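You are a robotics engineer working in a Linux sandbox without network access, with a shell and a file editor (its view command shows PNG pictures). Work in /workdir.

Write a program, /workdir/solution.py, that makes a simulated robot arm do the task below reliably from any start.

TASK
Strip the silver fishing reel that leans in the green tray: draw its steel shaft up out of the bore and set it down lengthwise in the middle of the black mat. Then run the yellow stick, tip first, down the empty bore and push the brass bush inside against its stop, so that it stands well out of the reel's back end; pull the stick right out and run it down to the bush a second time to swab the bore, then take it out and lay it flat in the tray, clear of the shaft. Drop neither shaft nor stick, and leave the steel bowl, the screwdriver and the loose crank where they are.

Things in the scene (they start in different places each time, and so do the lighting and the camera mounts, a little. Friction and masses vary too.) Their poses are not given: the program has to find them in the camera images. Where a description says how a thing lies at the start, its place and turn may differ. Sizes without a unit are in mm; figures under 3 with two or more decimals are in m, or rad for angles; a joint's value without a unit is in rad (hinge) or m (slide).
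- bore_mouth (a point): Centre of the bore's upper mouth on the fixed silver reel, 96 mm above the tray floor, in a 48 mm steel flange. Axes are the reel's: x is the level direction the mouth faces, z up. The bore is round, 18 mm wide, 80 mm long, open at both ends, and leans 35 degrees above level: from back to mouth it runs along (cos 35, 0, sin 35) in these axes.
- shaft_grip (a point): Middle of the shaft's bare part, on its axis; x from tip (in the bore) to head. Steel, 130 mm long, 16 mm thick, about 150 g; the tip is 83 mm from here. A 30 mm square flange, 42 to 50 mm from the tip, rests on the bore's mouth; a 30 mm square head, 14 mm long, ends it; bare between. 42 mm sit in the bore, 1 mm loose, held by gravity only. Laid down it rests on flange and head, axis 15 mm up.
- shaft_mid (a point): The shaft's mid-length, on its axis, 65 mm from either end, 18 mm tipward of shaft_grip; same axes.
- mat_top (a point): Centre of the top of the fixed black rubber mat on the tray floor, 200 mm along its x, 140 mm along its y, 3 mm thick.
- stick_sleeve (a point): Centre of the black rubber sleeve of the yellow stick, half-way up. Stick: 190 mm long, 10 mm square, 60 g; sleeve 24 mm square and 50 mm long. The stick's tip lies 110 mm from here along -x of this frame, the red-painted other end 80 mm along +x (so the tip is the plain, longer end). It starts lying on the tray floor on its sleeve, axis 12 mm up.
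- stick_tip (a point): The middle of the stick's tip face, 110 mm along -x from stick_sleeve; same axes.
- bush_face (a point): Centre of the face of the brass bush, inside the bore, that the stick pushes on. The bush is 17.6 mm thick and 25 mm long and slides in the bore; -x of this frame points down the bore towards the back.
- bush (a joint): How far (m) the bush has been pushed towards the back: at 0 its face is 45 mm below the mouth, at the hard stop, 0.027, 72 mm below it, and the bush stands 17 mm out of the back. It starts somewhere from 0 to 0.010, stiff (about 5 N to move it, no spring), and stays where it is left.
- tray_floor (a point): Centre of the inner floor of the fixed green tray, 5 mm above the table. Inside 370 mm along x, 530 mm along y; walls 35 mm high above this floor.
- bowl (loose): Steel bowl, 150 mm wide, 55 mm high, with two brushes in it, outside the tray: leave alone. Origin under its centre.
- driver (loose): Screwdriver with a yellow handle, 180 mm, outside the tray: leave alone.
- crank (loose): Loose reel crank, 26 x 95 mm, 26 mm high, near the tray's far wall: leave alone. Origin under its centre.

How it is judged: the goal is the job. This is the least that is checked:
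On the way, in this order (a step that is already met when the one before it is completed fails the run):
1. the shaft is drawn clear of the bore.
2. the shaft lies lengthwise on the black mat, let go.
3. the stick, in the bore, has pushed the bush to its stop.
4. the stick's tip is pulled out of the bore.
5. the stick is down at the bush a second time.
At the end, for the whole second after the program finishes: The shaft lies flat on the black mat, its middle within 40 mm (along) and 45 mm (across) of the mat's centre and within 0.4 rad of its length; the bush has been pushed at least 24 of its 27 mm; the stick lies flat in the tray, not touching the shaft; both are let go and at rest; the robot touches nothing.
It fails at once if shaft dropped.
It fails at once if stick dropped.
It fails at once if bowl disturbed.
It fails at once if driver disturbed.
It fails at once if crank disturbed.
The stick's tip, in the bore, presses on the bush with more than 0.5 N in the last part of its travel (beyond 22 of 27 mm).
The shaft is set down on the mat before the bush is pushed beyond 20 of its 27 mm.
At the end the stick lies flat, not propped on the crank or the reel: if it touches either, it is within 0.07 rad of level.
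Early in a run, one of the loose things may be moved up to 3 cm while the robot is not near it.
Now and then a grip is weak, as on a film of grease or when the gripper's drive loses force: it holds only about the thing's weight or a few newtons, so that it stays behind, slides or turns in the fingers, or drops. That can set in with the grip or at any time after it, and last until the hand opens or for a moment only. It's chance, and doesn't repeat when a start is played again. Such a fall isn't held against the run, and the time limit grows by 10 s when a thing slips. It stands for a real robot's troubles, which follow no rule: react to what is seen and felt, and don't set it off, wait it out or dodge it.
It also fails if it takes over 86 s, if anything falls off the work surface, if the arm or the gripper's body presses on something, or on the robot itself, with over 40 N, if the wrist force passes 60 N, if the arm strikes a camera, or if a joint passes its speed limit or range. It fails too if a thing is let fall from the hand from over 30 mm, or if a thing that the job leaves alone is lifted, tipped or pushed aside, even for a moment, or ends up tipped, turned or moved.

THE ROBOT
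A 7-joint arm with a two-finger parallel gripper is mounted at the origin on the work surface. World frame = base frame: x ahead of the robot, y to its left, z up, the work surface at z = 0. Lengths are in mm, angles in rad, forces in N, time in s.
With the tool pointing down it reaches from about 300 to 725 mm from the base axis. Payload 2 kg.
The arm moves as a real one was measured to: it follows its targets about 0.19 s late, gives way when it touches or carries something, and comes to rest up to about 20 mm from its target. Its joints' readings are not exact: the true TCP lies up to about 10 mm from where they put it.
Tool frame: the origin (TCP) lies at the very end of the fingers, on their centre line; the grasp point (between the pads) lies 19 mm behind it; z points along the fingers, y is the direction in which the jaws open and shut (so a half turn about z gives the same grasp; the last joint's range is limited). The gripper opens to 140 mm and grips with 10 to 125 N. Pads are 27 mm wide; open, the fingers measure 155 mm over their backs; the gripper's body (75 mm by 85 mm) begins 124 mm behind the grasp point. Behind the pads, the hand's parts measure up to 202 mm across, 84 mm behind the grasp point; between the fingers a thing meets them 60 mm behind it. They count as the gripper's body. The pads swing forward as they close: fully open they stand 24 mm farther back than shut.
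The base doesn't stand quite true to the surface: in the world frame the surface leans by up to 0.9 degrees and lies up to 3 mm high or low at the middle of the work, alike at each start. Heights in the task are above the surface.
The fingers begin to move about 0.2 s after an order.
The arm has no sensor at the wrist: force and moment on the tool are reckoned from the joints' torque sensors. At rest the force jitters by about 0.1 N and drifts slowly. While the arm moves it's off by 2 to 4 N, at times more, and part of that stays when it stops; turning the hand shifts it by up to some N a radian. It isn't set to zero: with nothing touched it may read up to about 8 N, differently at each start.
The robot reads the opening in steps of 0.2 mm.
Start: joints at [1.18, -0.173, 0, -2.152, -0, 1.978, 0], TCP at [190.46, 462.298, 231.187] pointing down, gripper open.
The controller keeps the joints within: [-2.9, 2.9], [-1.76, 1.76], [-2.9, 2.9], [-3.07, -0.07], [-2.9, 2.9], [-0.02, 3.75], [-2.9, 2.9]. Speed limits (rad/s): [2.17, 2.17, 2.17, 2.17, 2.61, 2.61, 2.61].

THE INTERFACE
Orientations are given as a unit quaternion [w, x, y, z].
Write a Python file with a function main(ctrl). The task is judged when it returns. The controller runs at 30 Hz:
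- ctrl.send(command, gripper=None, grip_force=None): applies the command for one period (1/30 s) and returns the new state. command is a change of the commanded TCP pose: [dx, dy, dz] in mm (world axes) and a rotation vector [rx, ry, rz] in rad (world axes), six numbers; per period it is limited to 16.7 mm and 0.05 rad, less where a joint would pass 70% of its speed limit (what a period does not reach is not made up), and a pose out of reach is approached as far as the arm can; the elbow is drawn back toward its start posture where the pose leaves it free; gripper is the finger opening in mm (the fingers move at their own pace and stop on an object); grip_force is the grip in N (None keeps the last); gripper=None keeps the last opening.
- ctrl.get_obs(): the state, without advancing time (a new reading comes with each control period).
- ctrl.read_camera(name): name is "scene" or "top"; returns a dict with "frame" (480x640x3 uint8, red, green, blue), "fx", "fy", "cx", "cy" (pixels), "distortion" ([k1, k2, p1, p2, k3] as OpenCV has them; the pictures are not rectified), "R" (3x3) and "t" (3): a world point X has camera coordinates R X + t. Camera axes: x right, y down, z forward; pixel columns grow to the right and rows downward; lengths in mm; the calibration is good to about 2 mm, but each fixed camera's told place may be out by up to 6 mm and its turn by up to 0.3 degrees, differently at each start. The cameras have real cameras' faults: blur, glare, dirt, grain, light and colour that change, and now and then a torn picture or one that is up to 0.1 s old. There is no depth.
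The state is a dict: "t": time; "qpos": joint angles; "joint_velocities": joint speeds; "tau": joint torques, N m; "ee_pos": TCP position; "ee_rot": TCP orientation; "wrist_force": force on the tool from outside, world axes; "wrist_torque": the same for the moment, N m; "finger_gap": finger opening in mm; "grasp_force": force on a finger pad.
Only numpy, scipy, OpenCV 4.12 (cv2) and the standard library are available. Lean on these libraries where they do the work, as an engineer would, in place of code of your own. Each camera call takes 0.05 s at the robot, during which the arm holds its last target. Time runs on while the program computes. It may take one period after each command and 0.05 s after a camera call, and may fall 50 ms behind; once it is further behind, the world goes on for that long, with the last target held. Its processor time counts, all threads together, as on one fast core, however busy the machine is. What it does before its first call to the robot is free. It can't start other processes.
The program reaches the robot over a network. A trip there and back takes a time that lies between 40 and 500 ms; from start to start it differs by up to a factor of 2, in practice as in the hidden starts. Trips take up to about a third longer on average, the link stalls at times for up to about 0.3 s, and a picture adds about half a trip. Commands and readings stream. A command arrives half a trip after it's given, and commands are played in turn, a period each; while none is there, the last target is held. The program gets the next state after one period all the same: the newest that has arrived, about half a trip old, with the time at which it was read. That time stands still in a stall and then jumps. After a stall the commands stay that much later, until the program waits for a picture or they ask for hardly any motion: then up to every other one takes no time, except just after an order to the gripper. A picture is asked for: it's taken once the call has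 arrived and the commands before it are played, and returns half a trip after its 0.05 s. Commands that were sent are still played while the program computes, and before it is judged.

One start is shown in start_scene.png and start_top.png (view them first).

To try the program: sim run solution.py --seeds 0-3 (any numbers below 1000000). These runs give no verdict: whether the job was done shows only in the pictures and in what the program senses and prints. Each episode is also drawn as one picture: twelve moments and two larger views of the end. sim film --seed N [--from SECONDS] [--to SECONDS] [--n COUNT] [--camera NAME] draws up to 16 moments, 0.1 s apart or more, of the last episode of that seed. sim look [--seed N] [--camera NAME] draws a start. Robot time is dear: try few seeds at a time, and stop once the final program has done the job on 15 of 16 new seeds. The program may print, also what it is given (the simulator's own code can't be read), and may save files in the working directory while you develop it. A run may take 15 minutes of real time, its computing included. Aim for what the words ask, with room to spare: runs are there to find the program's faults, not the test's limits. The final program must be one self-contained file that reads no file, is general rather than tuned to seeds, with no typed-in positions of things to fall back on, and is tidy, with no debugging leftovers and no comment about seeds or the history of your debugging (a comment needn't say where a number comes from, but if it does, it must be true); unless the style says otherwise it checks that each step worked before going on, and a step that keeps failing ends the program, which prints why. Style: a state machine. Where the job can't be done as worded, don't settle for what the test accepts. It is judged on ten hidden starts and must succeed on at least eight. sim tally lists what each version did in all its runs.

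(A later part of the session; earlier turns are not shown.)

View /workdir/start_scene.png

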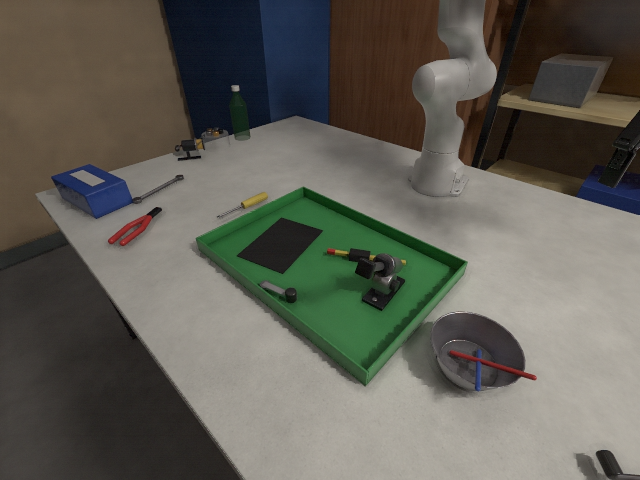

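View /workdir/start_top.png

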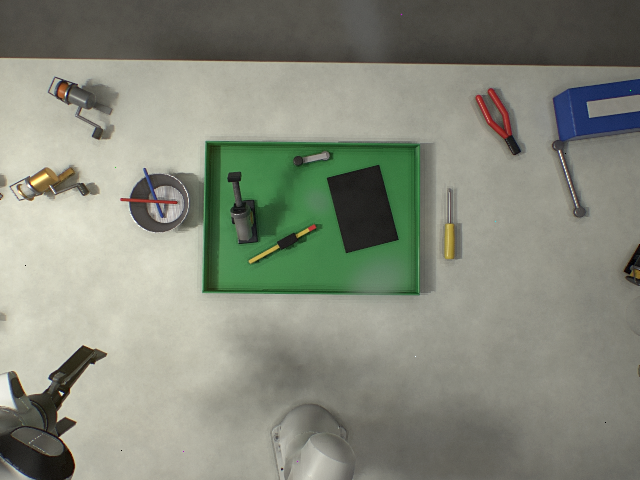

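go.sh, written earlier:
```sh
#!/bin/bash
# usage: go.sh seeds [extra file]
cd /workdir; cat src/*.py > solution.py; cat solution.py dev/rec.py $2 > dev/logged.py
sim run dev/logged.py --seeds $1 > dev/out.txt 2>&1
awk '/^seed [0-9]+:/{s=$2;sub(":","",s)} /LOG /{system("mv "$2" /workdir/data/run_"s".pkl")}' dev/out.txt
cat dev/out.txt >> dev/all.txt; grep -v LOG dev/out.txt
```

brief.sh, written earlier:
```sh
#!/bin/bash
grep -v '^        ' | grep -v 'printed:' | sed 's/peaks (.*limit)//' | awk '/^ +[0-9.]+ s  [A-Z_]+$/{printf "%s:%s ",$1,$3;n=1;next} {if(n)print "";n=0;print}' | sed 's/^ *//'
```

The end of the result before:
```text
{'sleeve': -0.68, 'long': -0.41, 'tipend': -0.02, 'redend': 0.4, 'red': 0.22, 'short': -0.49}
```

```bash
cd /workdir; python3 - <<'E'
import sys,re;sys.path.insert(0,'dev');from ed import Ed
with Ed('a_geometry.py') as e: e.r('bar(25, 80, 10, "warm")','bar(25, 62, 10, "warm"), bar(59, 80.4, 11.2, "warm")')
with Ed('e_job.py') as e:
    e.r("-13 < pads[0] < 30 and pads[2] < 12","-30 < pads[0] < 27 and pads[2] < 16")
    e.r("Is the hold still one with which the stick can go all the way down the bore?","Is the hold still one with which the stick can be run into the bore?")
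    e.r('''where it should be."""
''','''where it should be."""
        pads = carry(self.hold, [0, 0, -PAD_OVERLAP])
        if pads[0] + 24 * min(0, lean_of(self.hold)) < -17:  # the fingers would meet the flange before the stop
            self.arm.press(-self.bore[:3, 0], 38 + self.tip(THE_STICK, self.held_pose)[0], 30, 8)
            self.arm.settle(3, 0.4)
            return State.REGRIP
''')
    e.r('''        tip = self.tip(THE_STICK, self.held_pose)
        for _ in range(3):
            if self.arm.feel''','''        tip, proven = self.tip(THE_STICK, self.held_pose), self.hold
        for _ in range(3):
            if self.arm.feel''')
    e.r('''                self.at_stop = False
                return''','''                if norm(tip - self.tip(THE_STICK, self.arm.pose @ inv(proven))) < 3.5:
                    self.hold = proven  # no more than the joints' play: keep what got the tip in
                self.at_stop = False
                return''')
    e.r("STANDOFF + 8 and norm(tip[1:] - self.aim) < 4","STANDOFF + 9 and norm(tip[1:] - self.aim) < 5")
E
sed -i "s/2385:.*/2385:('CARRY_STICK',1.2,23.95,400),20652:('DRAW_SHAFT',.05,15.85,400)}/" dev/inj.py; cat >> dev/inj.py <<'E'
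_cs=Job.carry_stick
def _cs2(j):
    r=_cs(j)
    if j.ctrl.name.split('_')[-1][:3]=='217': j.aim=np.array([4.,3.5]);print('INJECT aim')
    return r
Job.carry_stick=_cs2
E
dev/go.sh 1,5,6,7 dev/inj.py | grep -v 'fingers T\|^        s'
```

```text
seed 1: ran (65.03 s, 2.54 s of it while the program computed)
  peaks (forces smoothed over 0.04 s; joint_speed as a share of its limit): {'wrist_N': 18.32, 'joint_speed': 0.56}
  printed:
      0.0 s  SURVEY
      0.9 s  GRASP_SHAFT
      7.5 s  DRAW_SHAFT
      9.3 s  LAY_SHAFT
            held True sup 0.73 moved [2.56 3.32 3.1 ] [-0.    1.29  0.04] tip [-182.12 -155.06  198.17] cpu 0.07
     15.2 s  INSPECT
            stick [ 54.69 -60.82  12.16] yaw 1.80 tilt 0.008 sup 0.79 cpu 0.22
            shaft [ -37.51 -158.45   15.54] yaw -0.09 tilt 0.001 cpu 0.15
     18.0 s  the shaft is -0 mm along and -3 mm across from the mat's middle, 0.03 rad askew
     18.0 s  GRASP_STICK
     23.7 s  CARRY_STICK
    INJECT
     26.3 s  CARRY_STICK failed: it slipped out of the grip
     26.3 s  RECOVER
     27.7 s  INSPECT
            stick [ 103.47 -131.65   12.66] yaw 0.07 tilt -0.001 sup 0.94 cpu 0.19
            shaft [ -38.14 -158.03   15.54] yaw -0.05 tilt 0.001 cpu 0.11
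     29.9 s  the shaft is 0 mm along and -3 mm across from the mat's middle, 0.00 rad askew
     29.9 s  GRASP_STICK
     36.1 s  CARRY_STICK
            held True sup 0.73 moved [-0.89  2.73 -3.44] [-0.   -0.67  0.12] tip [32.3  -1.02 -3.83] cpu 0.07
     39.7 s  ENTER_BORE
            held True sup 0.68 moved [-0.75 -0.74 -0.03] [-0.   -0.   -0.04] tip [13.61 -1.27  0.64] cpu 0.06
     44.2 s  PUSH_BUSH
     46.4 s  stroke 1: stop felt 74.7 mm below the mouth
     46.4 s  WITHDRAW
            held True sup 0.64 moved [ 0.77  0.55 -0.21] [-0.   -0.01 -0.02] tip [18.43 -0.12  0.88] cpu 0.07
     48.6 s  ENTER_BORE
     50.3 s  PUSH_BUSH
     52.8 s  stroke 2: stop felt 74.9 mm below the mouth
     52.8 s  WITHDRAW
            held True sup 0.65 moved [1.53 0.56 0.05] [ 0.   -0.01 -0.02] tip [18.86 -0.04  1.11] cpu 0.07
     54.9 s  LAY_STICK
            held True sup 0.87 moved [3.64 0.11 3.6 ] [-0.   -1.01  0.02] tip [-105.36    2.63  135.36] cpu 0.07
     60.9 s  INSPECT
            stick [-119.28  143.34   11.61] yaw 1.56 tilt 0.009 sup 0.82 cpu 0.28
            shaft [ -37.27 -157.99   15.44] yaw -0.06 tilt 0.000 cpu 0.11
     63.3 s  the shaft is -0 mm along and -3 mm across from the mat's middle, 0.01 rad askew
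     63.3 s  done: shaft on the mat, bush at its stop, bore swabbed, stick in the tray
    qmin [-0.24 -0.78 -0.78 -2.72 -0.22  1.89 -1.93] qmax [ 1.18  0.55  0.2  -1.54  1.3   3.01  0.26]
seed 5: ran (77.42 s, 2.71 s of it while the program computed)
  peaks (forces smoothed over 0.04 s; joint_speed as a share of its limit): {'wrist_N': 21.07, 'joint_speed': 0.58}
  printed:
      0.0 s  SURVEY
      0.9 s  GRASP_SHAFT
      8.9 s  DRAW_SHAFT
     10.8 s  LAY_SHAFT
            held True sup 0.68 moved [1.55 1.58 0.23] [ 0.    1.43 -0.19] tip [-25.55 206.98  79.23] cpu 0.07
     16.5 s  INSPECT
            stick [ 45.97 163.04  12.29] yaw 2.09 tilt 0.007 sup 0.84 cpu 0.18
            shaft [-11.09  31.36  16.62] yaw -0.16 tilt -0.003 cpu 0.16
     19.6 s  the shaft is 0 mm along and -0 mm across from the mat's middle, 0.03 rad askew
     19.6 s  GRASP_STICK
     25.6 s  CARRY_STICK
            held True sup 0.83 moved [-1.05  2.14 -3.04] [0.   2.5  0.29] tip [31.44  1.89 -0.06] cpu 0.07
    INJECT aim
     30.3 s  ENTER_BORE
     30.3 s  the stick does not sit right in the fingers; laying it down to grip it anew
     30.3 s  LAY_STICK
            held True sup 0.92 moved [-0.13 -1.87  0.55] [-0.    0.57 -0.01] tip [31.47 77.58 40.16] cpu 0.05
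     36.1 s  INSPECT
            stick [  60.2  -119.44   12.17] yaw -0.28 tilt -0.007 sup 0.97 cpu 0.23
            shaft [-11.2   31.84  17.03] yaw -0.16 tilt -0.003 cpu 0.10
     39.3 s  the shaft is 0 mm along and -1 mm across from the mat's middle, 0.02 rad askew
     39.3 s  GRASP_STICK
     44.7 s  CARRY_STICK
            held True sup 0.79 moved [ 2.19  3.19 -3.44] [-0.   -0.84  0.05] tip [35.58  7.28 -0.5 ] cpu 0.06
    INJECT aim
     48.3 s  ENTER_BORE
            held True sup 0.84 moved [-1.13 -1.64 -0.07] [-0.   -0.   -0.06] tip [14.72  3.03  3.57] cpu 0.07
     51.7 s  the tip met the flange; feeling for the mouth
     54.7 s  PUSH_BUSH
     57.5 s  stroke 1: stop felt 72.8 mm below the mouth
     57.5 s  WITHDRAW
            held True sup 0.83 moved [ 0.27 -0.55 -0.31] [-0.   -0.02  0.01] tip [19.25 -2.3  -4.54] cpu 0.07
     59.9 s  ENTER_BORE
     62.3 s  the tip met the flange; feeling for the mouth
     62.4 s  PUSH_BUSH
     65.0 s  stroke 2: stop felt 72.8 mm below the mouth
     65.0 s  WITHDRAW
            held True sup 0.82 moved [ 0.06 -0.6  -0.29] [-0.    0.04 -0.31] tip [17.67 -2.99 -2.6 ] cpu 0.09
     67.0 s  LAY_STICK
            held True sup 0.88 moved [1.25 2.09 3.8 ] [ 0.   -0.13  0.23] tip [16.67 77.82 52.53] cpu 0.08
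     72.6 s  INSPECT
            stick [  39.37 -119.52   12.26] yaw -0.27 tilt -0.005 sup 0.98 cpu 0.29
            shaft [-11.14  31.72  16.9 ] yaw -0.16 tilt -0.002 cpu 0.11
     75.7 s  the shaft is 0 mm along and -1 mm across from the mat's middle, 0.02 rad askew
     75.7 s  done: shaft on the mat, bush at its stop, bore swabbed, stick in the tray
    qmin [-0.31 -0.98 -0.72 -2.91 -0.46  1.91 -1.85] qmax [ 1.18  0.43  0.05 -1.74  0.5   3.35  0.24]
seed 6: ran (57.75 s, 2.27 s of it while the program computed)
  peaks (forces smoothed over 0.04 s; joint_speed as a share of its limit): {'wrist_N': 18.65, 'joint_speed': 0.64}
  printed:
      0.0 s  SURVEY
      0.9 s  GRASP_SHAFT
      8.0 s  DRAW_SHAFT
    INJECT
      9.8 s  LAY_SHAFT
            held True sup 0.60 moved [-2.43  0.05 -1.74] [-0.    4.96 -0.13] tip [-74.76 142.42 115.57] cpu 0.07
     16.7 s  INSPECT
            stick [ 86.77 184.46  12.13] yaw -0.31 tilt -0.004 sup 0.79 cpu 0.20
            shaft [ 4.35 84.92 16.77] yaw -0.11 tilt 0.001 cpu 0.15
     19.7 s  the shaft is 3 mm along and -2 mm across from the mat's middle, 0.02 rad askew
     19.7 s  GRASP_STICK
     26.4 s  CARRY_STICK
            held True sup 0.86 moved [ 1.76 -3.46 -2.82] [ 0.   -0.24 -0.29] tip [35.7  -0.37 -3.14] cpu 0.07
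     30.1 s  ENTER_BORE
            held True sup 0.88 moved [1.07 2.17 0.83] [-0.   -0.01  0.23] tip [16.27  4.06  1.22] cpu 0.06
     33.4 s  PUSH_BUSH
     35.8 s  stroke 1: stop felt 74.4 mm below the mouth
     35.8 s  WITHDRAW
            held True sup 0.82 moved [ 1.78  1.02 -0.71] [0.   0.14 0.03] tip [15.52  1.69  0.78] cpu 0.07
     38.4 s  ENTER_BORE
     40.7 s  PUSH_BUSH
     43.4 s  stroke 2: stop felt 74.3 mm below the mouth
     43.4 s  WITHDRAW
            held True sup 0.83 moved [ 1.82  0.57 -0.95] [-0.    0.19  0.16] tip [17.2  -0.44 -1.38] cpu 0.06
     46.5 s  LAY_STICK
            held True sup 0.89 moved [3.42 2.54 2.45] [-0.    0.33  0.09] tip [-23.89 -96.14  79.01] cpu 0.06
     53.1 s  INSPECT
            stick [  63.41 -177.72   11.73] yaw -0.26 tilt -0.002 sup 0.86 cpu 0.21
            shaft [ 5.26 84.79 16.98] yaw -0.10 tilt 0.000 cpu 0.20
     56.0 s  the shaft is 3 mm along and -1 mm across from the mat's middle, 0.00 rad askew
     56.0 s  done: shaft on the mat, bush at its stop, bore swabbed, stick in the tray
    qmin [-0.36 -0.7  -0.52 -2.74 -0.27  1.88 -0.29] qmax [ 1.18  0.54  0.11 -1.55  0.33  3.35  0.61]
seed 7: ran (61.34 s, 2.73 s of it while the program computed)
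  peaks (forces smoothed over 0.04 s; joint_speed as a share of its limit): {'wrist_N': 18.41, 'joint_speed': 0.59}
  printed:
      0.0 s  SURVEY
      0.9 s  GRASP_SHAFT
      7.9 s  DRAW_SHAFT
      9.7 s  LAY_SHAFT
            held True sup 0.45 moved [ 1.26  2.31 -2.36] [-0.  0.  0.] tip [ 20.   239.38  31.97] cpu 0.44
     16.6 s  INSPECT
            stick [45.11 51.48 12.29] yaw 1.42 tilt 0.008 sup 0.97 cpu 0.17
            shaft [ 75.59 171.16  17.3 ] yaw 0.22 tilt -0.004 cpu 0.10
     19.5 s  the shaft is 0 mm along and 6 mm across from the mat's middle, 0.03 rad askew
     19.5 s  GRASP_STICK
     25.0 s  CARRY_STICK
    INJECT
            held True sup 0.89 moved [-0.89  1.38 -4.13] [-0.    1.82 -0.04] tip [30.11  1.52 -2.76] cpu 0.07
     29.1 s  ENTER_BORE
            held True sup 0.85 moved [0.41 1.29 0.06] [ 0.    0.22 -0.22] tip [15.3   1.91  0.67] cpu 0.06
     32.1 s  PUSH_BUSH
     34.1 s  PUSH_BUSH failed: no stop was felt: the stick slides in the fingers
     34.1 s  RECOVER
            held True sup 0.71 moved [ 26.4   -0.52 -11.59] [-0.06 16.78 -0.7 ] tip [-48.13   0.2    8.91] cpu 0.26
     34.7 s  REGRIP
            stick [ 36.91 -89.14 125.34] yaw -0.10 tilt 0.443 sup 0.85 cpu 0.04
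            held True sup 0.80 moved [-0.86  2.26 -0.78] [-0.    0.07  0.2 ] tip [-37.91   1.24  -0.78] cpu 0.06
     39.6 s  PUSH_BUSH
     41.5 s  stroke 1: stop felt 73.4 mm below the mouth
     41.5 s  WITHDRAW
            held True sup 0.86 moved [ 0.79 -0.01 -1.09] [-0.   -0.39  0.21] tip [17.92  2.83 -1.85] cpu 0.06
     43.9 s  ENTER_BORE
     45.6 s  PUSH_BUSH
     48.1 s  stroke 2: stop felt 73.2 mm below the mouth
     48.1 s  WITHDRAW
            held True sup 0.87 moved [ 0.73  0.03 -1.18] [-0.   -0.38  0.14] tip [19.32  0.63 -1.59] cpu 0.08
     50.3 s  LAY_STICK
            held True sup 0.79 moved [2.72 1.16 3.24] [ 0.   -1.45  0.48] tip [ 20.41 -77.58  53.05] cpu 0.06
     56.6 s  INSPECT
            stick [  61.12 -158.77   11.87] yaw 0.03 tilt 0.001 sup 0.88 cpu 0.31
            shaft [ 75.54 171.16  17.29] yaw 0.22 tilt -0.005 cpu 0.12
     59.6 s  the shaft is 0 mm along and 6 mm across from the mat's middle, 0.03 rad askew
     59.6 s  done: shaft on the mat, bush at its stop, bore swabbed, stick in the tray
    qmin [-0.34 -0.82 -0.39 -2.86 -0.36  1.93 -1.38] qmax [ 1.18  0.47  0.08 -1.67  0.32  3.36  0.16]
seed 1 drawn, picture: /workdir/pics/film_32_1.png
seed 5 drawn, picture: /workdir/pics/film_32_5.png
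seed 6 drawn, picture: /workdir/pics/film_32_6.png
seed 7 drawn, picture: /workdir/pics/film_32_7.png
4 run
```

```bash
cd /workdir; sed -i 's/tip\[:,1:\].clip(-6,6)/tip[:,1:].clip(-9,9)/' dev/show.py; python3 dev/show.py 5 50 66
```

View /workdir/pics/p.png

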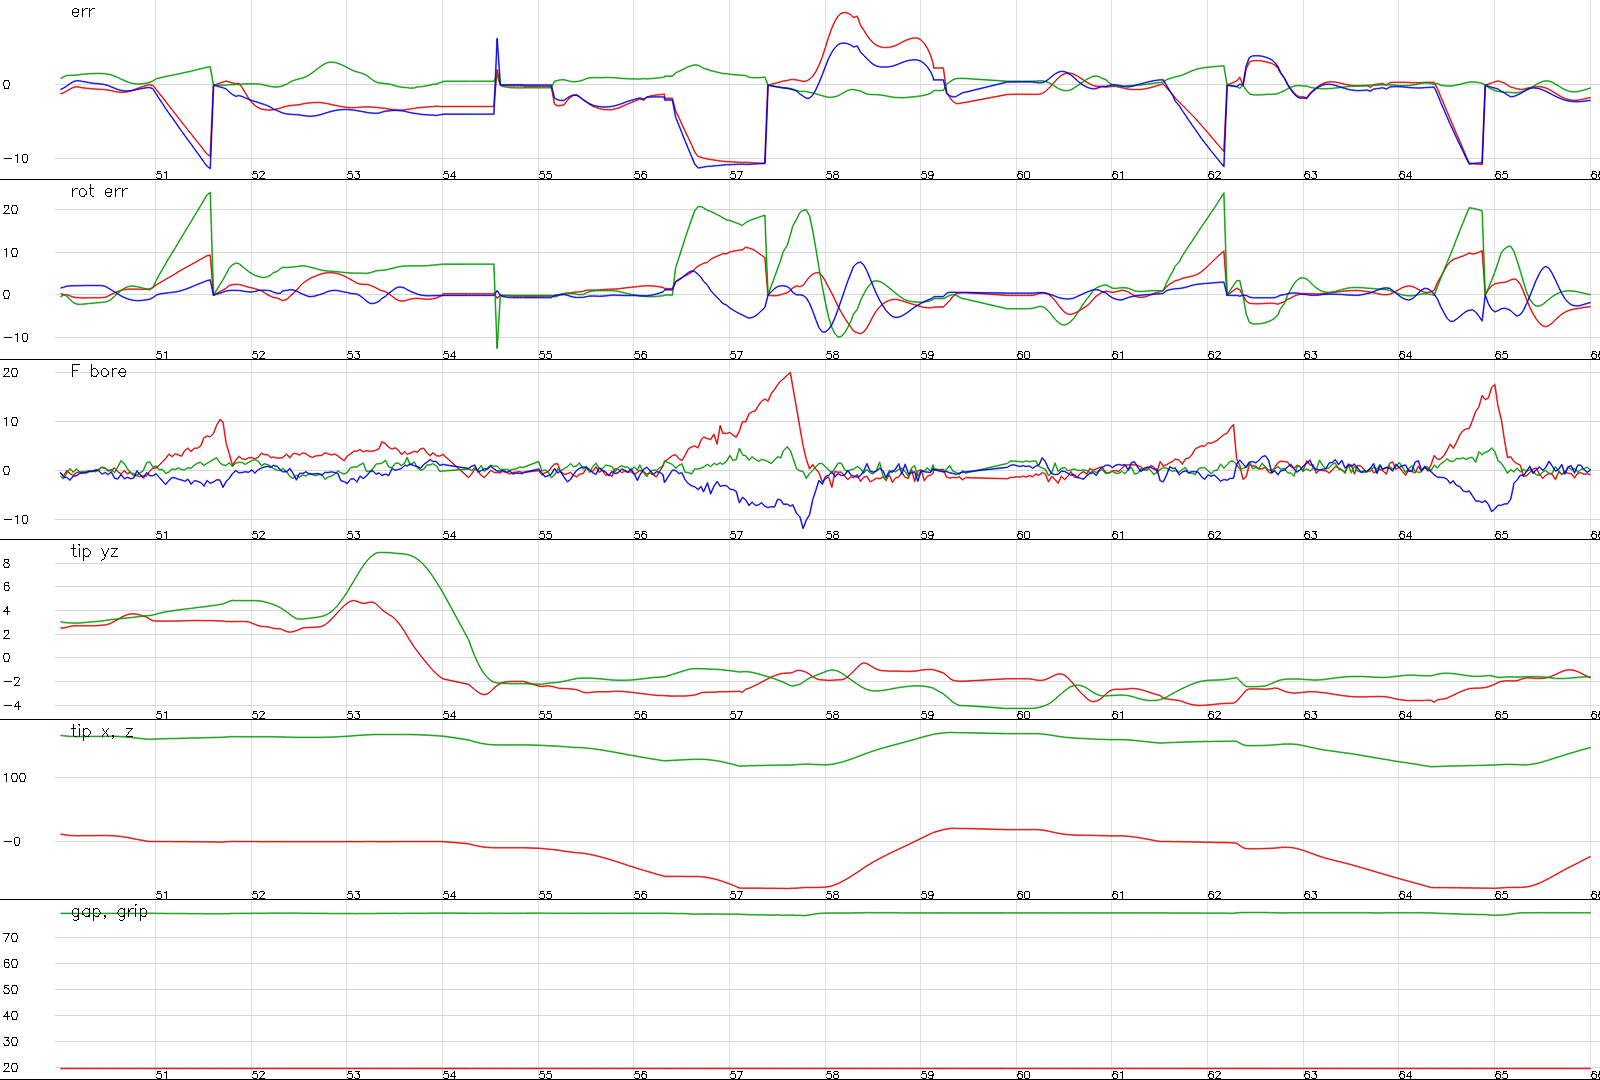

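```bash
cd /workdir; python3 - <<'E'
import sys,re;sys.path.insert(0,'dev');from ed import Ed
with Ed('c_arm.py') as e:
    e.d('reachable','''
def reachable(*poses, slack=0.0):
    return all(q is not None and (q > LOWEST - slack).all() and (q < HIGHEST + slack).all()
               for q in map(joints_for, poses))
''')
    e.r("HIGHEST = np.array([2.6, 1.5, 2.6, -0.75, 2.4, 3.5, 2.65])\n","HIGHEST = np.array([2.6, 1.5, 2.6, -0.75, 2.4, 3.5, 2.6])\nSLACK = 0.09  # more for a thing already in the hand, whose hold is never quite the planned one\n");e.r("-2.65","-2.6")
    e.d('_feel','''
    def _feel(self, direction, advances, limit):
        """Against resistance, the goal's lead is turned into thrust: a lead alone would push sideways as well."""
        resisted = withheld = 0.0
        for advance in advances:
            along = self.force @ direction
            side = self.force - along * direction
            if -along > limit:
                self.halt()
                return True
            if norm(side) > 30:
                self.halt()
                raise Fault("the hand is being forced sideways")
            resisted += 0.3 * (max(0, -along - 1.5) - resisted)
            excess = np.clip((self.error[:3] @ direction - 4) / 2, -0.2 * withheld, abs(advance) * (resisted > 0.5))
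            withheld += excess
            give = side * max(0, 1 - 3.5 / max(norm(side), 1e-6)) / RATE
            self.step(shift(*((advance - excess) * direction + give)) @ self.goal,
                      thrust=(0.75 * resisted + 0.45 * withheld) * direction)
        return False
''')
with Ed('d_plan.py') as e: e.r("raised(tool, TRAVEL_HEIGHT))","raised(tool, TRAVEL_HEIGHT), slack=SLACK)")
with Ed('e_job.py') as e:
    e.r('''        return (-30 < pads[0] < 27 and pads[2] < 16 and -0.42 < lean_of(self.hold) < 0.9
                and reachable(*(self.stick_goal(standoff) @ self.hold for standoff in (-STOP_DEPTH, STANDOFF))))''','''        stroke = [self.stick_goal(standoff) @ self.hold for standoff in (-STOP_DEPTH, STANDOFF)]
        return (-30 < pads[0] < 27 and pads[2] < 16 and -0.5 < lean_of(self.hold) < 0.9
                and reachable(*stroke, slack=SLACK))''')
    e.r('''            found = self.tip(THE_STICK, self.held_pose)[1:]
            self.aim = found + (found - self.aim) / max(1, norm(found - self.aim))  # it fell in at the near edge
''','''            self.aim = self.tip(THE_STICK, self.held_pose)[1:]
''')
    e.d('sight_shaft','''
    def sight_shaft(self, views):
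        """The shaft when it is not held: where it last was, or lying anywhere in the tray."""
        blockers, last = self.blockers(THE_SHAFT), self.poses["shaft"]
        if self.in_bore(THE_SHAFT, last):  # the empty reel lends this outline some edges too
            options = [(last, fit(views, SHAFT, last, (1, 1, 1, 0, 0.01, 0.01), blockers, (1.0,))[1] - 0.15)]
        else:
            pose, support = fit(views, SHAFT, last, (3, 3, 1, 0, 0.01, 0.02), blockers)
            options = [(pose, support + 0.05)]
        known = [self.arm.hand, (REEL, self.reel), (CRANK, self.crank), (STICK, self.poses["stick"])]
        for view, (parts, pose) in itertools.product(views, known):
            view.blank("arrived", parts, pose, 0.2)
        pose, score = search_floor(views, self.tray, LYING_SHAFT_PROBES, THE_SHAFT.rest + 2,
                                   lambda places: shows(views[0], "arrived", places) > 0.3)
        if score > 0.25:
            for way in (turn(), SHAFT_REVERSED, shift(x=-14) @ SHAFT_REVERSED):  # its dark head may not show
                options.append(fit(views, SHAFT, pose @ way, (3, 1, 1, 0, 0.01, 0.02), blockers, (1.2, 1.0)))
        pose, support = max(options, key=lambda option: option[1])
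        if support < 0.25:
            raise Fault("the shaft is nowhere to be seen")
        return pose
''')
    e.r("places[0] @ shift(x=-36) @ turn(z=np.pi)","places[0] @ SHAFT_REVERSED");e.r("shaft @ shift(x=-18)","shaft @ SHAFT_MIDDLE")
with Ed('d_plan.py') as e: e.r('''    poses = mat @ pose_grid(offsets + (MAT_HEIGHT + THE_SHAFT.rest) * UP, [turn(), turn(z=np.pi)]) @ shift(x=18)''','''    middles = mat @ pose_grid(offsets + (MAT_HEIGHT + THE_SHAFT.rest) * UP, [turn(), turn(z=np.pi)])
    poses = middles @ inv(SHAFT_MIDDLE)''');e.r("each with its distance from the middle.","each with its distance from the middle plus a charge for crowding.")
with Ed('a_geometry.py') as e: e.r("STICK_TIP = np.array([-110.0, 0.0, 0.0])\n","SHAFT_MIDDLE = shift(x=-18)\nSHAFT_REVERSED = SHAFT_MIDDLE @ turn(z=np.pi) @ inv(SHAFT_MIDDLE)\n")
E
cat src/*.py > solution.py; wc solution.py; awk 'length>120{print FILENAME": "FNR}' src/*.py; cat src/e_job.py
```

```bash
cd /workdir; dev/go.sh 123,79,45,11,118 | dev/brief.sh | grep -v drawn
```

```text
 1513  8828 71349 solution.py
src/b_vision.py: 137
src/d_plan.py: 29
src/d_plan.py: 119


# ---------------------------------------------------------------------------- the state machine

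CAMERAS = ("top", "scene")
STANDOFF = 14.0  # of the stick's tip from the mouth, before and after a stroke
LOOK_HEIGHT = 140.0  # of the tool, for the look at what it holds before setting it down
STROKES = 2
TIME_LIMIT = 86.0
MAX_FAULTS = 4  # of any one state
SIDE_ON = 0.4  # angle between line of sight and stick from which the scene camera sees the tip past the fingers


class State(Enum):
    SURVEY = auto()
    GRASP_SHAFT = auto()
    DRAW_SHAFT = auto()
    LAY_SHAFT = auto()
    GRASP_STICK = auto()
    CARRY_STICK = auto()
    ENTER_BORE = auto()
    PUSH_BUSH = auto()
    REGRIP = auto()
    WITHDRAW = auto()
    LAY_STICK = auto()
    INSPECT = auto()
    RECOVER = auto()
    DONE = auto()


def has_moved(a, b, distance=7.0):
    step = minus(a, b)
    return norm(step[:3]) > distance or norm(step[3:]) > 0.08


class Job:
    """Each State is a method that returns the next State, or raises a Fault, which leads to RECOVER."""

    def __init__(self, ctrl):
        self.ctrl, self.arm = ctrl, Arm(ctrl)
        self.cameras, self.views = {}, []
        self.tray = self.mat = self.reel = self.bore = self.crank = None
        self.poses = {}  # of shaft and stick, where they were last seen or put
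        self.held = None  # the Item in the hand
        self.hold = None  # the tool's pose on it
        self.calibrated = False  # the cameras have seen the fingers
        self.mat_cleared = False
        self.strokes = 0
        self.at_stop = False  # a stroke has reached the stop, and the stick has not been out since
        self.aim = np.zeros(2)  # where, across the bore, touch has shown the mouth to be
        self.misses = 0

    def run(self):
        state, faults, visits = State.SURVEY, Counter(), Counter()
        while state is not State.DONE:
            visits[state] += 1
            if visits[state] > 3 * MAX_FAULTS:
                return self.say(f"giving up: {state.name} keeps coming round without progress")
            self.say(state.name)
            try:
                state = getattr(self, state.name.lower())()
            except Fault as fault:
                faults[state] += 1
                self.say(f"{state.name} failed: {fault}")
                if faults[state] >= MAX_FAULTS:
                    return self.say(f"giving up: {state.name} failed {MAX_FAULTS} times, last because {fault}")
                state = State.SURVEY if state is State.SURVEY else State.RECOVER
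        return self.say("done: shaft on the mat, bush at its stop, bore swabbed, stick in the tray")

    # ---- senses

    def say(self, text):
        print(f"{self.arm.obs['t']:5.1f} s  {text}")

    def look(self, count=1):
        """Stand still and take a View from each camera."""
        self.arm.hold(0.13, friction=0)
        shots = [[self.ctrl.read_camera(name) for name in CAMERAS] for _ in range(count)]
        self.arm.obs = self.ctrl.get_obs()
        self.views = [View(self.cameras.setdefault(name, Camera(own[0])), [shot["frame"] for shot in own])
                      for name, own in zip(CAMERAS, zip(*shots))]
        return self.views

    def obstacles(self, but=None):
        loose = [(item.parts, self.poses[item.name]) for item in (THE_SHAFT, THE_STICK) if item is not but]
        return [(WALLS, self.tray), (REEL, self.reel), (CRANK, self.crank)] + loose

    def blockers(self, item):
        """What may hide a thing from the cameras."""
        return [self.arm.hand, self.arm.forearm, *self.obstacles(item)]

    @property
    def held_pose(self):
        return self.arm.pose @ inv(self.hold)

    def tip(self, item, pose):
        """A thing's tip in the bore's frame: x is negative inside."""
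        return carry(inv(self.bore) @ pose, [item.ends[0], 0, 0])

    def in_bore(self, item, pose):
        tip = self.tip(item, pose)
        return -STOP_DEPTH - 40 < tip[0] < 2 and norm(tip[1:]) < 12

    def aspect(self, pose):
        """The angle between a thing's axis and the scene camera's line of sight."""
        ray = minus(self.cameras["scene"].pose, pose)[:3]
        return np.arccos(abs(ray @ pose[:3, 0]) / norm(ray))

    def sight_fingers(self, views):
        """Correct the arm's idea of where it is by where the cameras see the fingers. Says if they were seen.

        The first sighting is over the reel, where the leaning hand shows to both cameras. Elsewhere the
        wrist hides the fingers from above, so later ones only correct across the scene camera's line of sight.
        """
        parts, pose = self.arm.hand
        seen, support = find_fingers(views, parts, pose, 3 if self.calibrated else 9,
                                     [self.arm.forearm, *self.obstacles()])
        if support < 0.3:
            return False
        offset = minus(seen, pose)[:3]
        if self.calibrated:
            ray = minus(views[1].camera.pose, seen)[:3]
            offset -= ray * (offset @ ray) / (ray @ ray)
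        self.arm.correct(offset)
        self.calibrated = True
        return True

    def sight_held(self):
        """Measure how the held thing sits in the fingers, in case it has slid or turned. Says if it was seen."""
        item = self.held
        for _ in range(2):
            views, guess = self.look(), self.held_pose
            blockers = self.blockers(item)
            if item is THE_SHAFT:
                for view, solid in itertools.product(views, blockers[:2]):
                    view.blank("changed", *solid, 0.6)
            pose, support = find_near(views, item, guess, 12, 0.12 * (self.aspect(guess) > 0.3), blockers)
            if support < 0.6 or has_moved(pose, guess):
                options = [(pose, support), fit(views, item.parts, guess, (2, 2, 2, 0, 0.001, 0.002), blockers)]
                far = find_near(views, item, guess, 66, 1.8, blockers)
                if has_moved(far[0], guess):
                    options.append(far)
                pose, support = max(options, key=lambda option: option[1] - 0.1 * has_moved(option[0], guess))
            if support > 0.35:
                self.hold = inv(pose) @ self.arm.pose
                return True
        return False

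    def sight_tip(self):
        """Where the held stick's tip is seen, in the bore's frame."""
        if not self.sight_held():
            raise Fault("the stick cannot be made out in the hand")
        return self.tip(THE_STICK, self.held_pose)

    def sight_stick(self, views):
        """The stick when it is not held: left in the bore, or lying."""
        blockers = self.blockers(THE_STICK)
        pose, support = find_near(views, THE_STICK, self.bore @ turn(y=0.1) @ shift(x=62), 30, 0.12, blockers)
        if support > 0.5 and self.in_bore(THE_STICK, pose):
            return pose
        pose, score = find_lying_stick(views, self.tray, blockers)
        if score < 0.5:
            raise Fault("the stick is nowhere to be seen")
        return pose

    def stick_was_shifted(self):
        """Check the latest pictures for whether the stick still lies where it did, and follow it if not."""
        last = self.poses["stick"]
        self.poses["stick"] = follow_stick(self.views, last, self.blockers(THE_STICK))
        return self.poses["stick"] is not last

    def sight_shaft(self, views):
        """The shaft when it is not held: where it last was, or lying anywhere in the tray."""
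        blockers, last = self.blockers(THE_SHAFT), self.poses["shaft"]
        if self.in_bore(THE_SHAFT, last):  # the empty reel lends this outline some edges too
            options = [(last, fit(views, SHAFT, last, (1, 1, 1, 0, 0.01, 0.01), blockers, (1.0,))[1] - 0.15)]
        else:
            pose, support = fit(views, SHAFT, last, (3, 3, 1, 0, 0.01, 0.02), blockers)
            options = [(pose, support + 0.05)]
        known = [self.arm.hand, (REEL, self.reel), (CRANK, self.crank), (STICK, self.poses["stick"])]
        for view, (parts, pose) in itertools.product(views, known):
            view.blank("arrived", parts, pose, 0.2)
        pose, score = search_floor(views, self.tray, LYING_SHAFT_PROBES, THE_SHAFT.rest + 2,
                                   lambda places: shows(views[0], "arrived", places) > 0.3)
        if score > 0.25:
            for way in (turn(), SHAFT_REVERSED, shift(x=-14) @ SHAFT_REVERSED):  # its dark head may not show
                options.append(fit(views, SHAFT, pose @ way, (3, 1, 1, 0, 0.01, 0.02), blockers, (1.2, 1.0)))
        pose, support = max(options, key=lambda option: option[1])
        if support < 0.25:
            raise Fault("the shaft is nowhere to be seen")
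        return pose

    def lies_flat(self, item, pose):
        ends = carry(inv(self.tray) @ pose, grid(item.ends, [0], [0]))
        return (abs(ends[:, :2]) < TRAY_HALF).all() and (abs(ends[:, 2] - item.rest - 1) < 8).all()

    # ---- motions

    def travel(self, goal):
        """Go to a pose high enough to pass over the reel and whatever stands in it or hangs from the hand."""
        occupied = any(self.in_bore(item, self.poses[item.name]) for item in (THE_SHAFT, THE_STICK))
        height = TRAVEL_HEIGHT + (15 if self.held else 0 if occupied else -40)
        step = minus(goal, self.arm.goal)
        self.arm.travel(goal, height if norm(step[:2]) > 45 or abs(step[5]) > 0.4 else goal[2, 3])

    def approach(self, item, later):
        """Plan a Grasp, stop short of it with the fingers open, and check fingers and stick by sight."""
        for _ in range(3):
            pose = self.poses[item.name]
            grasp = plan_grasp(item, upright(pose), self.obstacles(item), later)
            self.arm.open(grasp.opening, wait=False)
            self.travel(grasp.tool @ shift(z=-APPROACH))
            if not (self.arm.settle(4, 1.0) or self.arm.settle(6, 3.0)):
                raise Fault("the arm does not get to its place")
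            if not (self.sight_fingers(self.look()) or self.calibrated or self.sight_fingers(self.look(3))):
                raise Fault("the fingers cannot be made out")
            if not (self.stick_was_shifted() and item is THE_STICK):
                return grasp
        raise Fault("the stick keeps moving")

    def pick(self, item, grasp):
        """Go the rest of the way to a Grasp by touch, and grip."""
        arm, down = self.arm, grasp.tool[:3, 2]
        arm.move(grasp.tool @ shift(z=-40), 60)
        arm.tare()
        touched = arm.feel(down, 40, 50, 8)
        arm.settle(1.8, 0.7)
        if touched or arm.force @ down < -6:
            if minus(grasp.tool, arm.pose)[:3] @ down > 7:
                raise Fault(f"the fingers landed on something on their way to the {item.name}")
            arm.move(arm.pose @ shift(z=-3))  # the finger ends are on the floor
            arm.settle(1.8, 0.5)
        arm.close(item.width, item.force)
        self.held, self.hold = item, grasp.hold

    def put(self, find_places):
        """Carry the held thing to the best place in reach, look again, set it down by touch and let go."""
        arm, item, hold = self.arm, self.held, self.hold
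        place, arc = plan_landing(item, hold, find_places())
        self.travel(raised(arc[0], LOOK_HEIGHT))
        arm.settle(8, 0.5)
        if self.sight_held() and has_moved(self.hold, hold, 12):
            self.say(f"the {item.name} has moved in the fingers")
        else:
            self.hold = hold
        if (item is THE_SHAFT and self.stick_was_shifted()) or self.hold is not hold:
            place, arc = plan_landing(item, self.hold, find_places())
            self.travel(raised(shift(z=25) @ arc[0], LOOK_HEIGHT))
        arm.move(shift(z=20) @ arc[0], 240)
        arm.settle(7, 0.4)
        arm.tare()
        if not arm.press(-UP, 40, 30, 5):
            raise Fault(f"the {item.name} did not touch down")
        if arm.pose[2, 3] > arc[-1][2, 3] + 7:  # one end is down: a light grip lets it swing level
            arm.step(arm.goal, grip_force=10)
            for tool in [*arc[1:], shift(z=-6) @ arc[-1]]:
                step = minus(tool, arm.pose)[:3]
                if arm.press(step / norm(step), norm(step), 45, 14):
                    break
            if arm.pose[2, 3] > arc[-1][2, 3] + 20:
                arm.step(arm.goal, grip_force=item.force)
                raise Fault(f"the {item.name} does not come down flat")
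        arm.open(item.width + 16)
        self.held, self.poses[item.name] = None, place

    def stick_goal(self, standoff):
        """The stick's pose in line with the bore, its tip `standoff` outside the mouth."""
        return self.bore @ shift(standoff - THE_STICK.ends[0], *self.aim)

    def stick_sits_well(self):
        """Is the hold still one with which the stick can be run into the bore?"""
        pads = carry(self.hold, [0, 0, -PAD_OVERLAP])
        stroke = [self.stick_goal(standoff) @ self.hold for standoff in (-STOP_DEPTH, STANDOFF)]
        return (-30 < pads[0] < 27 and pads[2] < 16 and -0.5 < lean_of(self.hold) < 0.9
                and reachable(*stroke, slack=SLACK))

    def line_up(self):
        """Bring the stick, which has just been sighted, in line with the bore. Says whether it would stay there."""
        tip = self.tip(THE_STICK, self.held_pose)
        for _ in range(4):
            if not self.stick_sits_well():
                break
            near = tip[0] < STANDOFF + 9 and norm(tip[1:] - self.aim) < 5
            self.arm.move(self.stick_goal(STANDOFF - 5 * near) @ self.hold, 60 if near else 110)
            self.arm.settle(1.8 if near else 2.5, 0.7)
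            if near:
                return True
            tip = self.sight_tip()
        return False

    # ---- states

    def survey(self):
        self.cameras.clear()
        views = self.look(3)
        top = views[0]
        tray = find_tray(top)
        if tray is None:
            raise Fault("the tray is nowhere to be seen")
        things = []
        seated = REEL + [Part(carry(SHAFT_SEAT, part.corners), part.cue) for part in SHAFT]
        for name, parts, finder in (("mat", MAT, find_mat), ("stick", STICK, lambda *_: find_lying_stick(views, tray)),
                                    ("reel", seated, find_reel)):
            pose, score = finder(top, tray)
            if score < 0.5:
                raise Fault(f"the {name} is nowhere to be seen")
            top.blank("solid", parts, pose, 0.3)
            things.append((parts, pose))
        self.tray, self.mat, self.poses["stick"], self.reel = align_cameras(views, tray, things)
        self.bore, self.poses["shaft"] = self.reel @ BORE, self.reel @ SHAFT_SEAT
        self.crank, score = find_crank(top, self.tray)
        if score < 0.35:
            raise Fault("the crank is nowhere to be seen")
        del top.solid  # the cached cue, from which things have been painted out
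        for view in views:
            view.camera.first = view
        return State.GRASP_SHAFT

    def grasp_shaft(self):
        seated = self.in_bore(THE_SHAFT, self.poses["shaft"])
        places = mat_places(self.mat, self.obstacles(THE_SHAFT))[0]
        grasp = self.approach(THE_SHAFT, [[places[0]], [places[0] @ SHAFT_REVERSED]])
        if seated and not self.mat_cleared and mat_places(self.mat, self.obstacles(THE_SHAFT))[1][0] > 19:
            self.say("the stick reaches over the middle of the mat; moving it first")
            self.mat_cleared = True
            return State.GRASP_STICK
        self.pick(THE_SHAFT, grasp)
        return State.DRAW_SHAFT if seated else State.LAY_SHAFT

    def draw_shaft(self):
        """Pull far enough to clear the mouth even if the pads have slid up to the shaft's head."""
        out = (self.bore @ turn(y=0.02))[:3, 0]
        if self.arm.press(out, 30, 45, 22) or self.arm.feel(out, 42, 100, 22):
            raise Fault("the shaft sticks in the bore")
        return State.LAY_SHAFT

    def lay_shaft(self):
        self.put(lambda: mat_places(self.mat, self.obstacles(THE_SHAFT))[0])
        return State.INSPECT

    def grasp_stick(self):
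        wanted = self.strokes < STROKES and not self.in_bore(THE_SHAFT, self.poses["shaft"])
        stroke = [self.stick_goal(standoff) for standoff in (-STOP_DEPTH, 30)]
        grasp = self.approach(THE_STICK, [stroke if wanted else []])
        self.pick(THE_STICK, grasp)
        if self.in_bore(THE_STICK, self.held_pose):
            return State.WITHDRAW
        return State.CARRY_STICK if wanted and grasp.suits else State.LAY_STICK

    def carry_stick(self):
        """Bring the tip before the mouth, the stick swung aside if need be to show it, and measure the hold."""
        pivot = shift(*carry(self.bore, [32, 0, 0]))
        swung = (pivot @ turn(z=side * angle) @ inv(pivot) @ self.stick_goal(32)
                 for angle in np.arange(0, 1, 0.07) for side in (-1, 1))
        pose = next((p for p in swung if self.aspect(p) > SIDE_ON and reachable(p @ self.hold)), self.stick_goal(32))
        self.travel(pose @ self.hold)
        self.arm.settle(4, 1.0)
        self.sight_tip()
        self.aim = np.zeros(2)
        return State.ENTER_BORE

    def enter_bore(self):
        """Line the tip up with the mouth by sight; if it meets the flange all the same, feel for the opening."""
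        arm, out = self.arm, self.bore[:3, 0]
        if not self.line_up():
            self.say("the stick does not sit right in the fingers; laying it down to grip it anew")
            return State.LAY_STICK
        arm.tare()
        if not arm.press(-out, self.tip(THE_STICK, self.held_pose)[0] + 8, 25, 7):
            return State.PUSH_BUSH
        self.say("the tip met the flange; feeling for the mouth")
        if arm.grope(self.bore, 9):
            self.aim = self.tip(THE_STICK, self.held_pose)[1:]
            return State.PUSH_BUSH
        arm.feel(out, STANDOFF, 50, 20)
        self.misses += 1
        if self.misses % 2 == 0:
            raise Fault("the tip does not find the mouth")
        return State.CARRY_STICK

    def push_bush(self):
        """Push until the stop is felt, at the depth where it should be."""
        pads = carry(self.hold, [0, 0, -PAD_OVERLAP])
        if pads[0] + 24 * min(0, lean_of(self.hold)) < -17:  # the fingers would meet the flange before the stop
            self.arm.press(-self.bore[:3, 0], 38 + self.tip(THE_STICK, self.held_pose)[0], 30, 8)
            self.arm.settle(3, 0.4)
            return State.REGRIP
        for limit, slack in ((14, 3), (24, 5)):
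            depth = -self.tip(THE_STICK, self.held_pose)[0]
            if not self.arm.press(-self.bore[:3, 0], STOP_DEPTH + 8 - depth, 42, limit):
                raise Fault("no stop was felt: the stick slides in the fingers")
            depth = -self.tip(THE_STICK, self.held_pose)[0]
            if abs(depth - STOP_DEPTH) > 3:
                depth = -self.sight_tip()[0]
            if depth > STOP_DEPTH - slack:
                self.strokes, self.at_stop = self.strokes + 1, True
                self.say(f"stroke {self.strokes}: stop felt {depth:.1f} mm below the mouth")
                return State.WITHDRAW
        raise Fault(f"the stick jams {depth:.0f} mm down the bore")

    def regrip(self):
        """Let the bore hold the stick, and take the sleeve by its middle again."""
        arm, flipped = self.arm, self.hold[0, 0] < 0
        lean = np.clip(lean_of(self.hold), 0, 0.4)
        arm.open(THE_STICK.width + 24)
        self.held, self.poses["stick"] = None, self.held_pose
        pose = self.poses["stick"] = upright(self.sight_stick(self.look()))
        if not self.in_bore(THE_STICK, pose):
            raise Fault("the stick has left the bore")
        hold = hold_at(THE_STICK.holds[0], lean, flipped)
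        arm.move(pose @ hold, 60)
        arm.settle(2, 0.8)
        arm.close(THE_STICK.width, THE_STICK.force)
        self.held, self.hold = THE_STICK, hold
        arm.move(self.stick_goal(self.tip(THE_STICK, pose)[0] + 5) @ hold, 50)
        arm.settle(3, 0.6)
        self.sight_tip()
        return State.WITHDRAW if self.at_stop else State.PUSH_BUSH

    def withdraw(self):
        tip, proven = self.tip(THE_STICK, self.held_pose), self.hold
        for _ in range(3):
            if self.arm.feel(self.bore[:3, 0], STANDOFF + 4 - tip[0], 80, 25):
                raise Fault("the stick sticks in the bore")
            self.arm.settle(3, 0.7)
            tip = self.sight_tip()
            if tip[0] > STANDOFF - 2:
                if norm(tip - self.tip(THE_STICK, self.arm.pose @ inv(proven))) < 3.5:
                    self.hold = proven  # no more than the joints' play: keep what got the tip in
                self.at_stop = False
                return State.ENTER_BORE if self.strokes < STROKES else State.LAY_STICK
        raise Fault("the stick stays behind in the bore")

    def lay_stick(self):
        keep_off_mat = ([box((-100, 100), (-70, 70), (0, 30))], self.mat)
        self.put(lambda: floor_places(self.tray, [keep_off_mat, *self.obstacles(THE_STICK)], self.arm.pose,
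                                      self.arm.obs["qpos"][6], self.hold, to_regrasp=self.strokes < STROKES))
        if self.strokes >= STROKES and self.arm.obs["t"] > TIME_LIMIT - 6.5:
            self.say("no time is left for a last look")
            self.arm.move(shift(z=50) @ self.arm.goal, 280)
            return State.DONE
        return State.INSPECT

    def inspect(self):
        """Draw the arm out of the cameras' way, see where everything is, and decide what is left to do."""
        stick = self.poses["stick"]
        park = shift(315, np.clip((self.arm.goal[1, 3] + stick[1, 3]) / 2, -150, 150), 200)
        wrist = (self.arm.obs["qpos"][6] + wrist_angle(stick)) / 2
        self.travel(park @ turn(z=bearing(park) - np.clip(wrist, -2, 2)) @ turn(x=np.pi))
        views = self.look(2)
        stick = self.poses["stick"] = self.sight_stick(views)
        shaft = self.poses["shaft"] = self.sight_shaft(views)
        for parts, pose in [(MAT, self.mat), (REEL, self.reel), (STICK, stick), (SHAFT, shaft)]:
            views[0].blank("solid", parts, pose, 0.3)
        crank, score = find_crank(views[0], self.tray, self.crank)
        if score > 0.5:
            self.crank = crank

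        on_mat = inv(self.mat) @ shaft @ SHAFT_MIDDLE
        askew = abs(wrap(2 * heading(on_mat))) / 2
        self.say(f"the shaft is {on_mat[0, 3]:.0f} mm along and {on_mat[1, 3]:.0f} mm across "
                 f"from the mat's middle, {askew:.2f} rad askew")
        central = abs(on_mat[:2, 3]).max() < (24 if self.arm.obs["t"] < TIME_LIMIT / 3 else 34)
        if not (self.lies_flat(THE_SHAFT, shaft) and central and askew < 0.25):
            return State.GRASP_SHAFT
        apart = clearance(carry(stick, grid(np.linspace(*THE_STICK.ends, 20), [0], [0])), [(SHAFT, shaft)]) > 16
        if self.strokes < STROKES or not (self.lies_flat(THE_STICK, stick) and apart):
            return State.GRASP_STICK
        return State.DONE

    def recover(self):
        """Decide how to go on after a Fault, without letting anything fall."""
        arm, item = self.arm, self.held
        arm.halt()
        if item and arm.gap > 5:
            self.sight_held()
        if item and arm.gap > 5:
            arm.width, depth = arm.gap, -self.tip(item, self.held_pose)[0]
            if not self.in_bore(item, self.held_pose):
                return State.LAY_SHAFT if item is THE_SHAFT else State.LAY_STICK
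            if item is THE_STICK:
                return State.REGRIP if depth > 38 else State.WITHDRAW
            arm.press(-self.bore[:3, 0], 42 - depth, 30, 10)  # seat the shaft again
        self.held = None
        arm.open(max(40, round(arm.gap) + 8))
        arm.move(arm.goal @ shift(z=-30), 200)
        return State.INSPECT


def main(ctrl):
    Job(ctrl).run()
```

```text
seed 123: ran (52.37 s, 2.74 s of it while the program computed)
: {'wrist_N': 18.43, 'joint_speed': 0.63}
0.0:SURVEY 0.8:GRASP_SHAFT 7.7:DRAW_SHAFT 9.3:LAY_SHAFT 15.6:INSPECT 
18.4 s  the shaft is -1 mm along and 3 mm across from the mat's middle, 0.00 rad askew
18.4:GRASP_STICK 25.2:CARRY_STICK 29.1:ENTER_BORE 32.2:PUSH_BUSH 
34.4 s  stroke 1: stop felt 71.9 mm below the mouth
34.4:WITHDRAW 36.4:ENTER_BORE 38.2:PUSH_BUSH 
40.5 s  stroke 2: stop felt 72.3 mm below the mouth
40.5:WITHDRAW 42.5:LAY_STICK 48.0:INSPECT 
50.6 s  the shaft is -1 mm along and 3 mm across from the mat's middle, 0.00 rad askew
50.6 s  done: shaft on the mat, bush at its stop, bore swabbed, stick in the tray
qmin [-0.3  -0.81 -0.34 -2.78 -0.31  1.7  -0.  ] qmax [ 1.18  0.62  0.12 -1.44  0.21  2.92  0.89]
seed 79: ran (51.56 s, 2.09 s of it while the program computed)
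: {'wrist_N': 20.96, 'joint_speed': 0.56}
0.0:SURVEY 0.9:GRASP_SHAFT 7.5:DRAW_SHAFT 9.3:LAY_SHAFT 15.4:INSPECT 
18.3 s  the shaft is 2 mm along and -16 mm across from the mat's middle, 0.00 rad askew
18.3:GRASP_STICK 23.8:CARRY_STICK 27.4:ENTER_BORE 30.4:PUSH_BUSH 
32.5 s  stroke 1: stop felt 72.8 mm below the mouth
32.5:WITHDRAW 34.9:ENTER_BORE 36.6:PUSH_BUSH 
39.0 s  stroke 2: stop felt 73.1 mm below the mouth
39.0:WITHDRAW 41.0:LAY_STICK 47.2:INSPECT 
49.8 s  the shaft is 2 mm along and -16 mm across from the mat's middle, 0.00 rad askew
49.8 s  done: shaft on the mat, bush at its stop, bore swabbed, stick in the tray
qmin [-0.34 -0.73 -0.35 -2.68 -0.99  1.95 -0.  ] qmax [ 1.18  0.32  0.26 -1.94  0.08  2.56  1.85]
seed 45: ran (56.3 s, 2.67 s of it while the program computed)
: {'wrist_N': 18.25, 'joint_speed': 0.69}
0.0:SURVEY 1.0:GRASP_SHAFT 8.2:DRAW_SHAFT 10.0:LAY_SHAFT 16.8:INSPECT 
19.8 s  the shaft is -2 mm along and -0 mm across from the mat's middle, 0.01 rad askew
19.8:GRASP_STICK 27.2:CARRY_STICK 31.8:ENTER_BORE 34.9:PUSH_BUSH 
37.5 s  stroke 1: stop felt 72.9 mm below the mouth
37.5:WITHDRAW 40.0:ENTER_BORE 41.8:PUSH_BUSH 
44.1 s  stroke 2: stop felt 73.1 mm below the mouth
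44.1:WITHDRAW 46.2:LAY_STICK 51.9:INSPECT 
54.5 s  the shaft is -2 mm along and -1 mm across from the mat's middle, 0.02 rad askew
54.5 s  done: shaft on the mat, bush at its stop, bore swabbed, stick in the tray
qmin [-0.7  -0.77 -0.72 -2.7  -0.36  1.92 -0.77] qmax [ 1.18  0.41  0.47 -1.73  0.66  3.14  2.05]
seed 11: ran (58.39 s, 2.3 s of it while the program computed)
: {'wrist_N': 18.95, 'joint_speed': 0.7}
0.0:SURVEY 0.8:GRASP_SHAFT 9.6:DRAW_SHAFT 11.3:LAY_SHAFT 17.1:INSPECT 
20.0 s  the shaft is -3 mm along and -0 mm across from the mat's middle, 0.01 rad askew
20.0:GRASP_STICK 26.3:CARRY_STICK 31.8:ENTER_BORE 34.8:PUSH_BUSH 
37.5 s  stroke 1: stop felt 72.6 mm below the mouth
37.5:WITHDRAW 39.6:ENTER_BORE 41.4:PUSH_BUSH 
43.8 s  stroke 2: stop felt 73.6 mm below the mouth
43.8:WITHDRAW 46.8:LAY_STICK 53.1:INSPECT 
56.7 s  the shaft is -3 mm along and -0 mm across from the mat's middle, 0.01 rad askew
56.7 s  done: shaft on the mat, bush at its stop, bore swabbed, stick in the tray
qmin [-0.4  -0.74 -1.12 -2.72 -0.31  1.86 -1.67] qmax [ 1.18  0.54  0.34 -1.53  1.15  2.79  1.96]
seed 118: ran (57.82 s, 2.26 s of it while the program computed)
: {'wrist_N': 24.04, 'joint_speed': 0.58}
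0.0:SURVEY 1.0:GRASP_SHAFT 8.2:DRAW_SHAFT 10.1:LAY_SHAFT 17.1:INSPECT 
20.0 s  the shaft is -3 mm along and 2 mm across from the mat's middle, 0.00 rad askew
20.0:GRASP_STICK 25.6:CARRY_STICK 30.6:ENTER_BORE 34.9:PUSH_BUSH 
37.1 s  stroke 1: stop felt 73.1 mm below the mouth
37.1:WITHDRAW 39.9:ENTER_BORE 41.7:PUSH_BUSH 
44.6 s  stroke 2: stop felt 73.5 mm below the mouth
44.6:WITHDRAW 47.4:LAY_STICK 53.2:INSPECT 
56.1 s  the shaft is -3 mm along and 2 mm across from the mat's middle, 0.02 rad askew
56.1 s  done: shaft on the mat, bush at its stop, bore swabbed, stick in the tray
qmin [-0.14 -0.75 -0.9  -2.8  -0.15  1.94 -1.74] qmax [ 1.18  0.38  0.21 -1.81  1.05  2.86  0.71]
5 run
```

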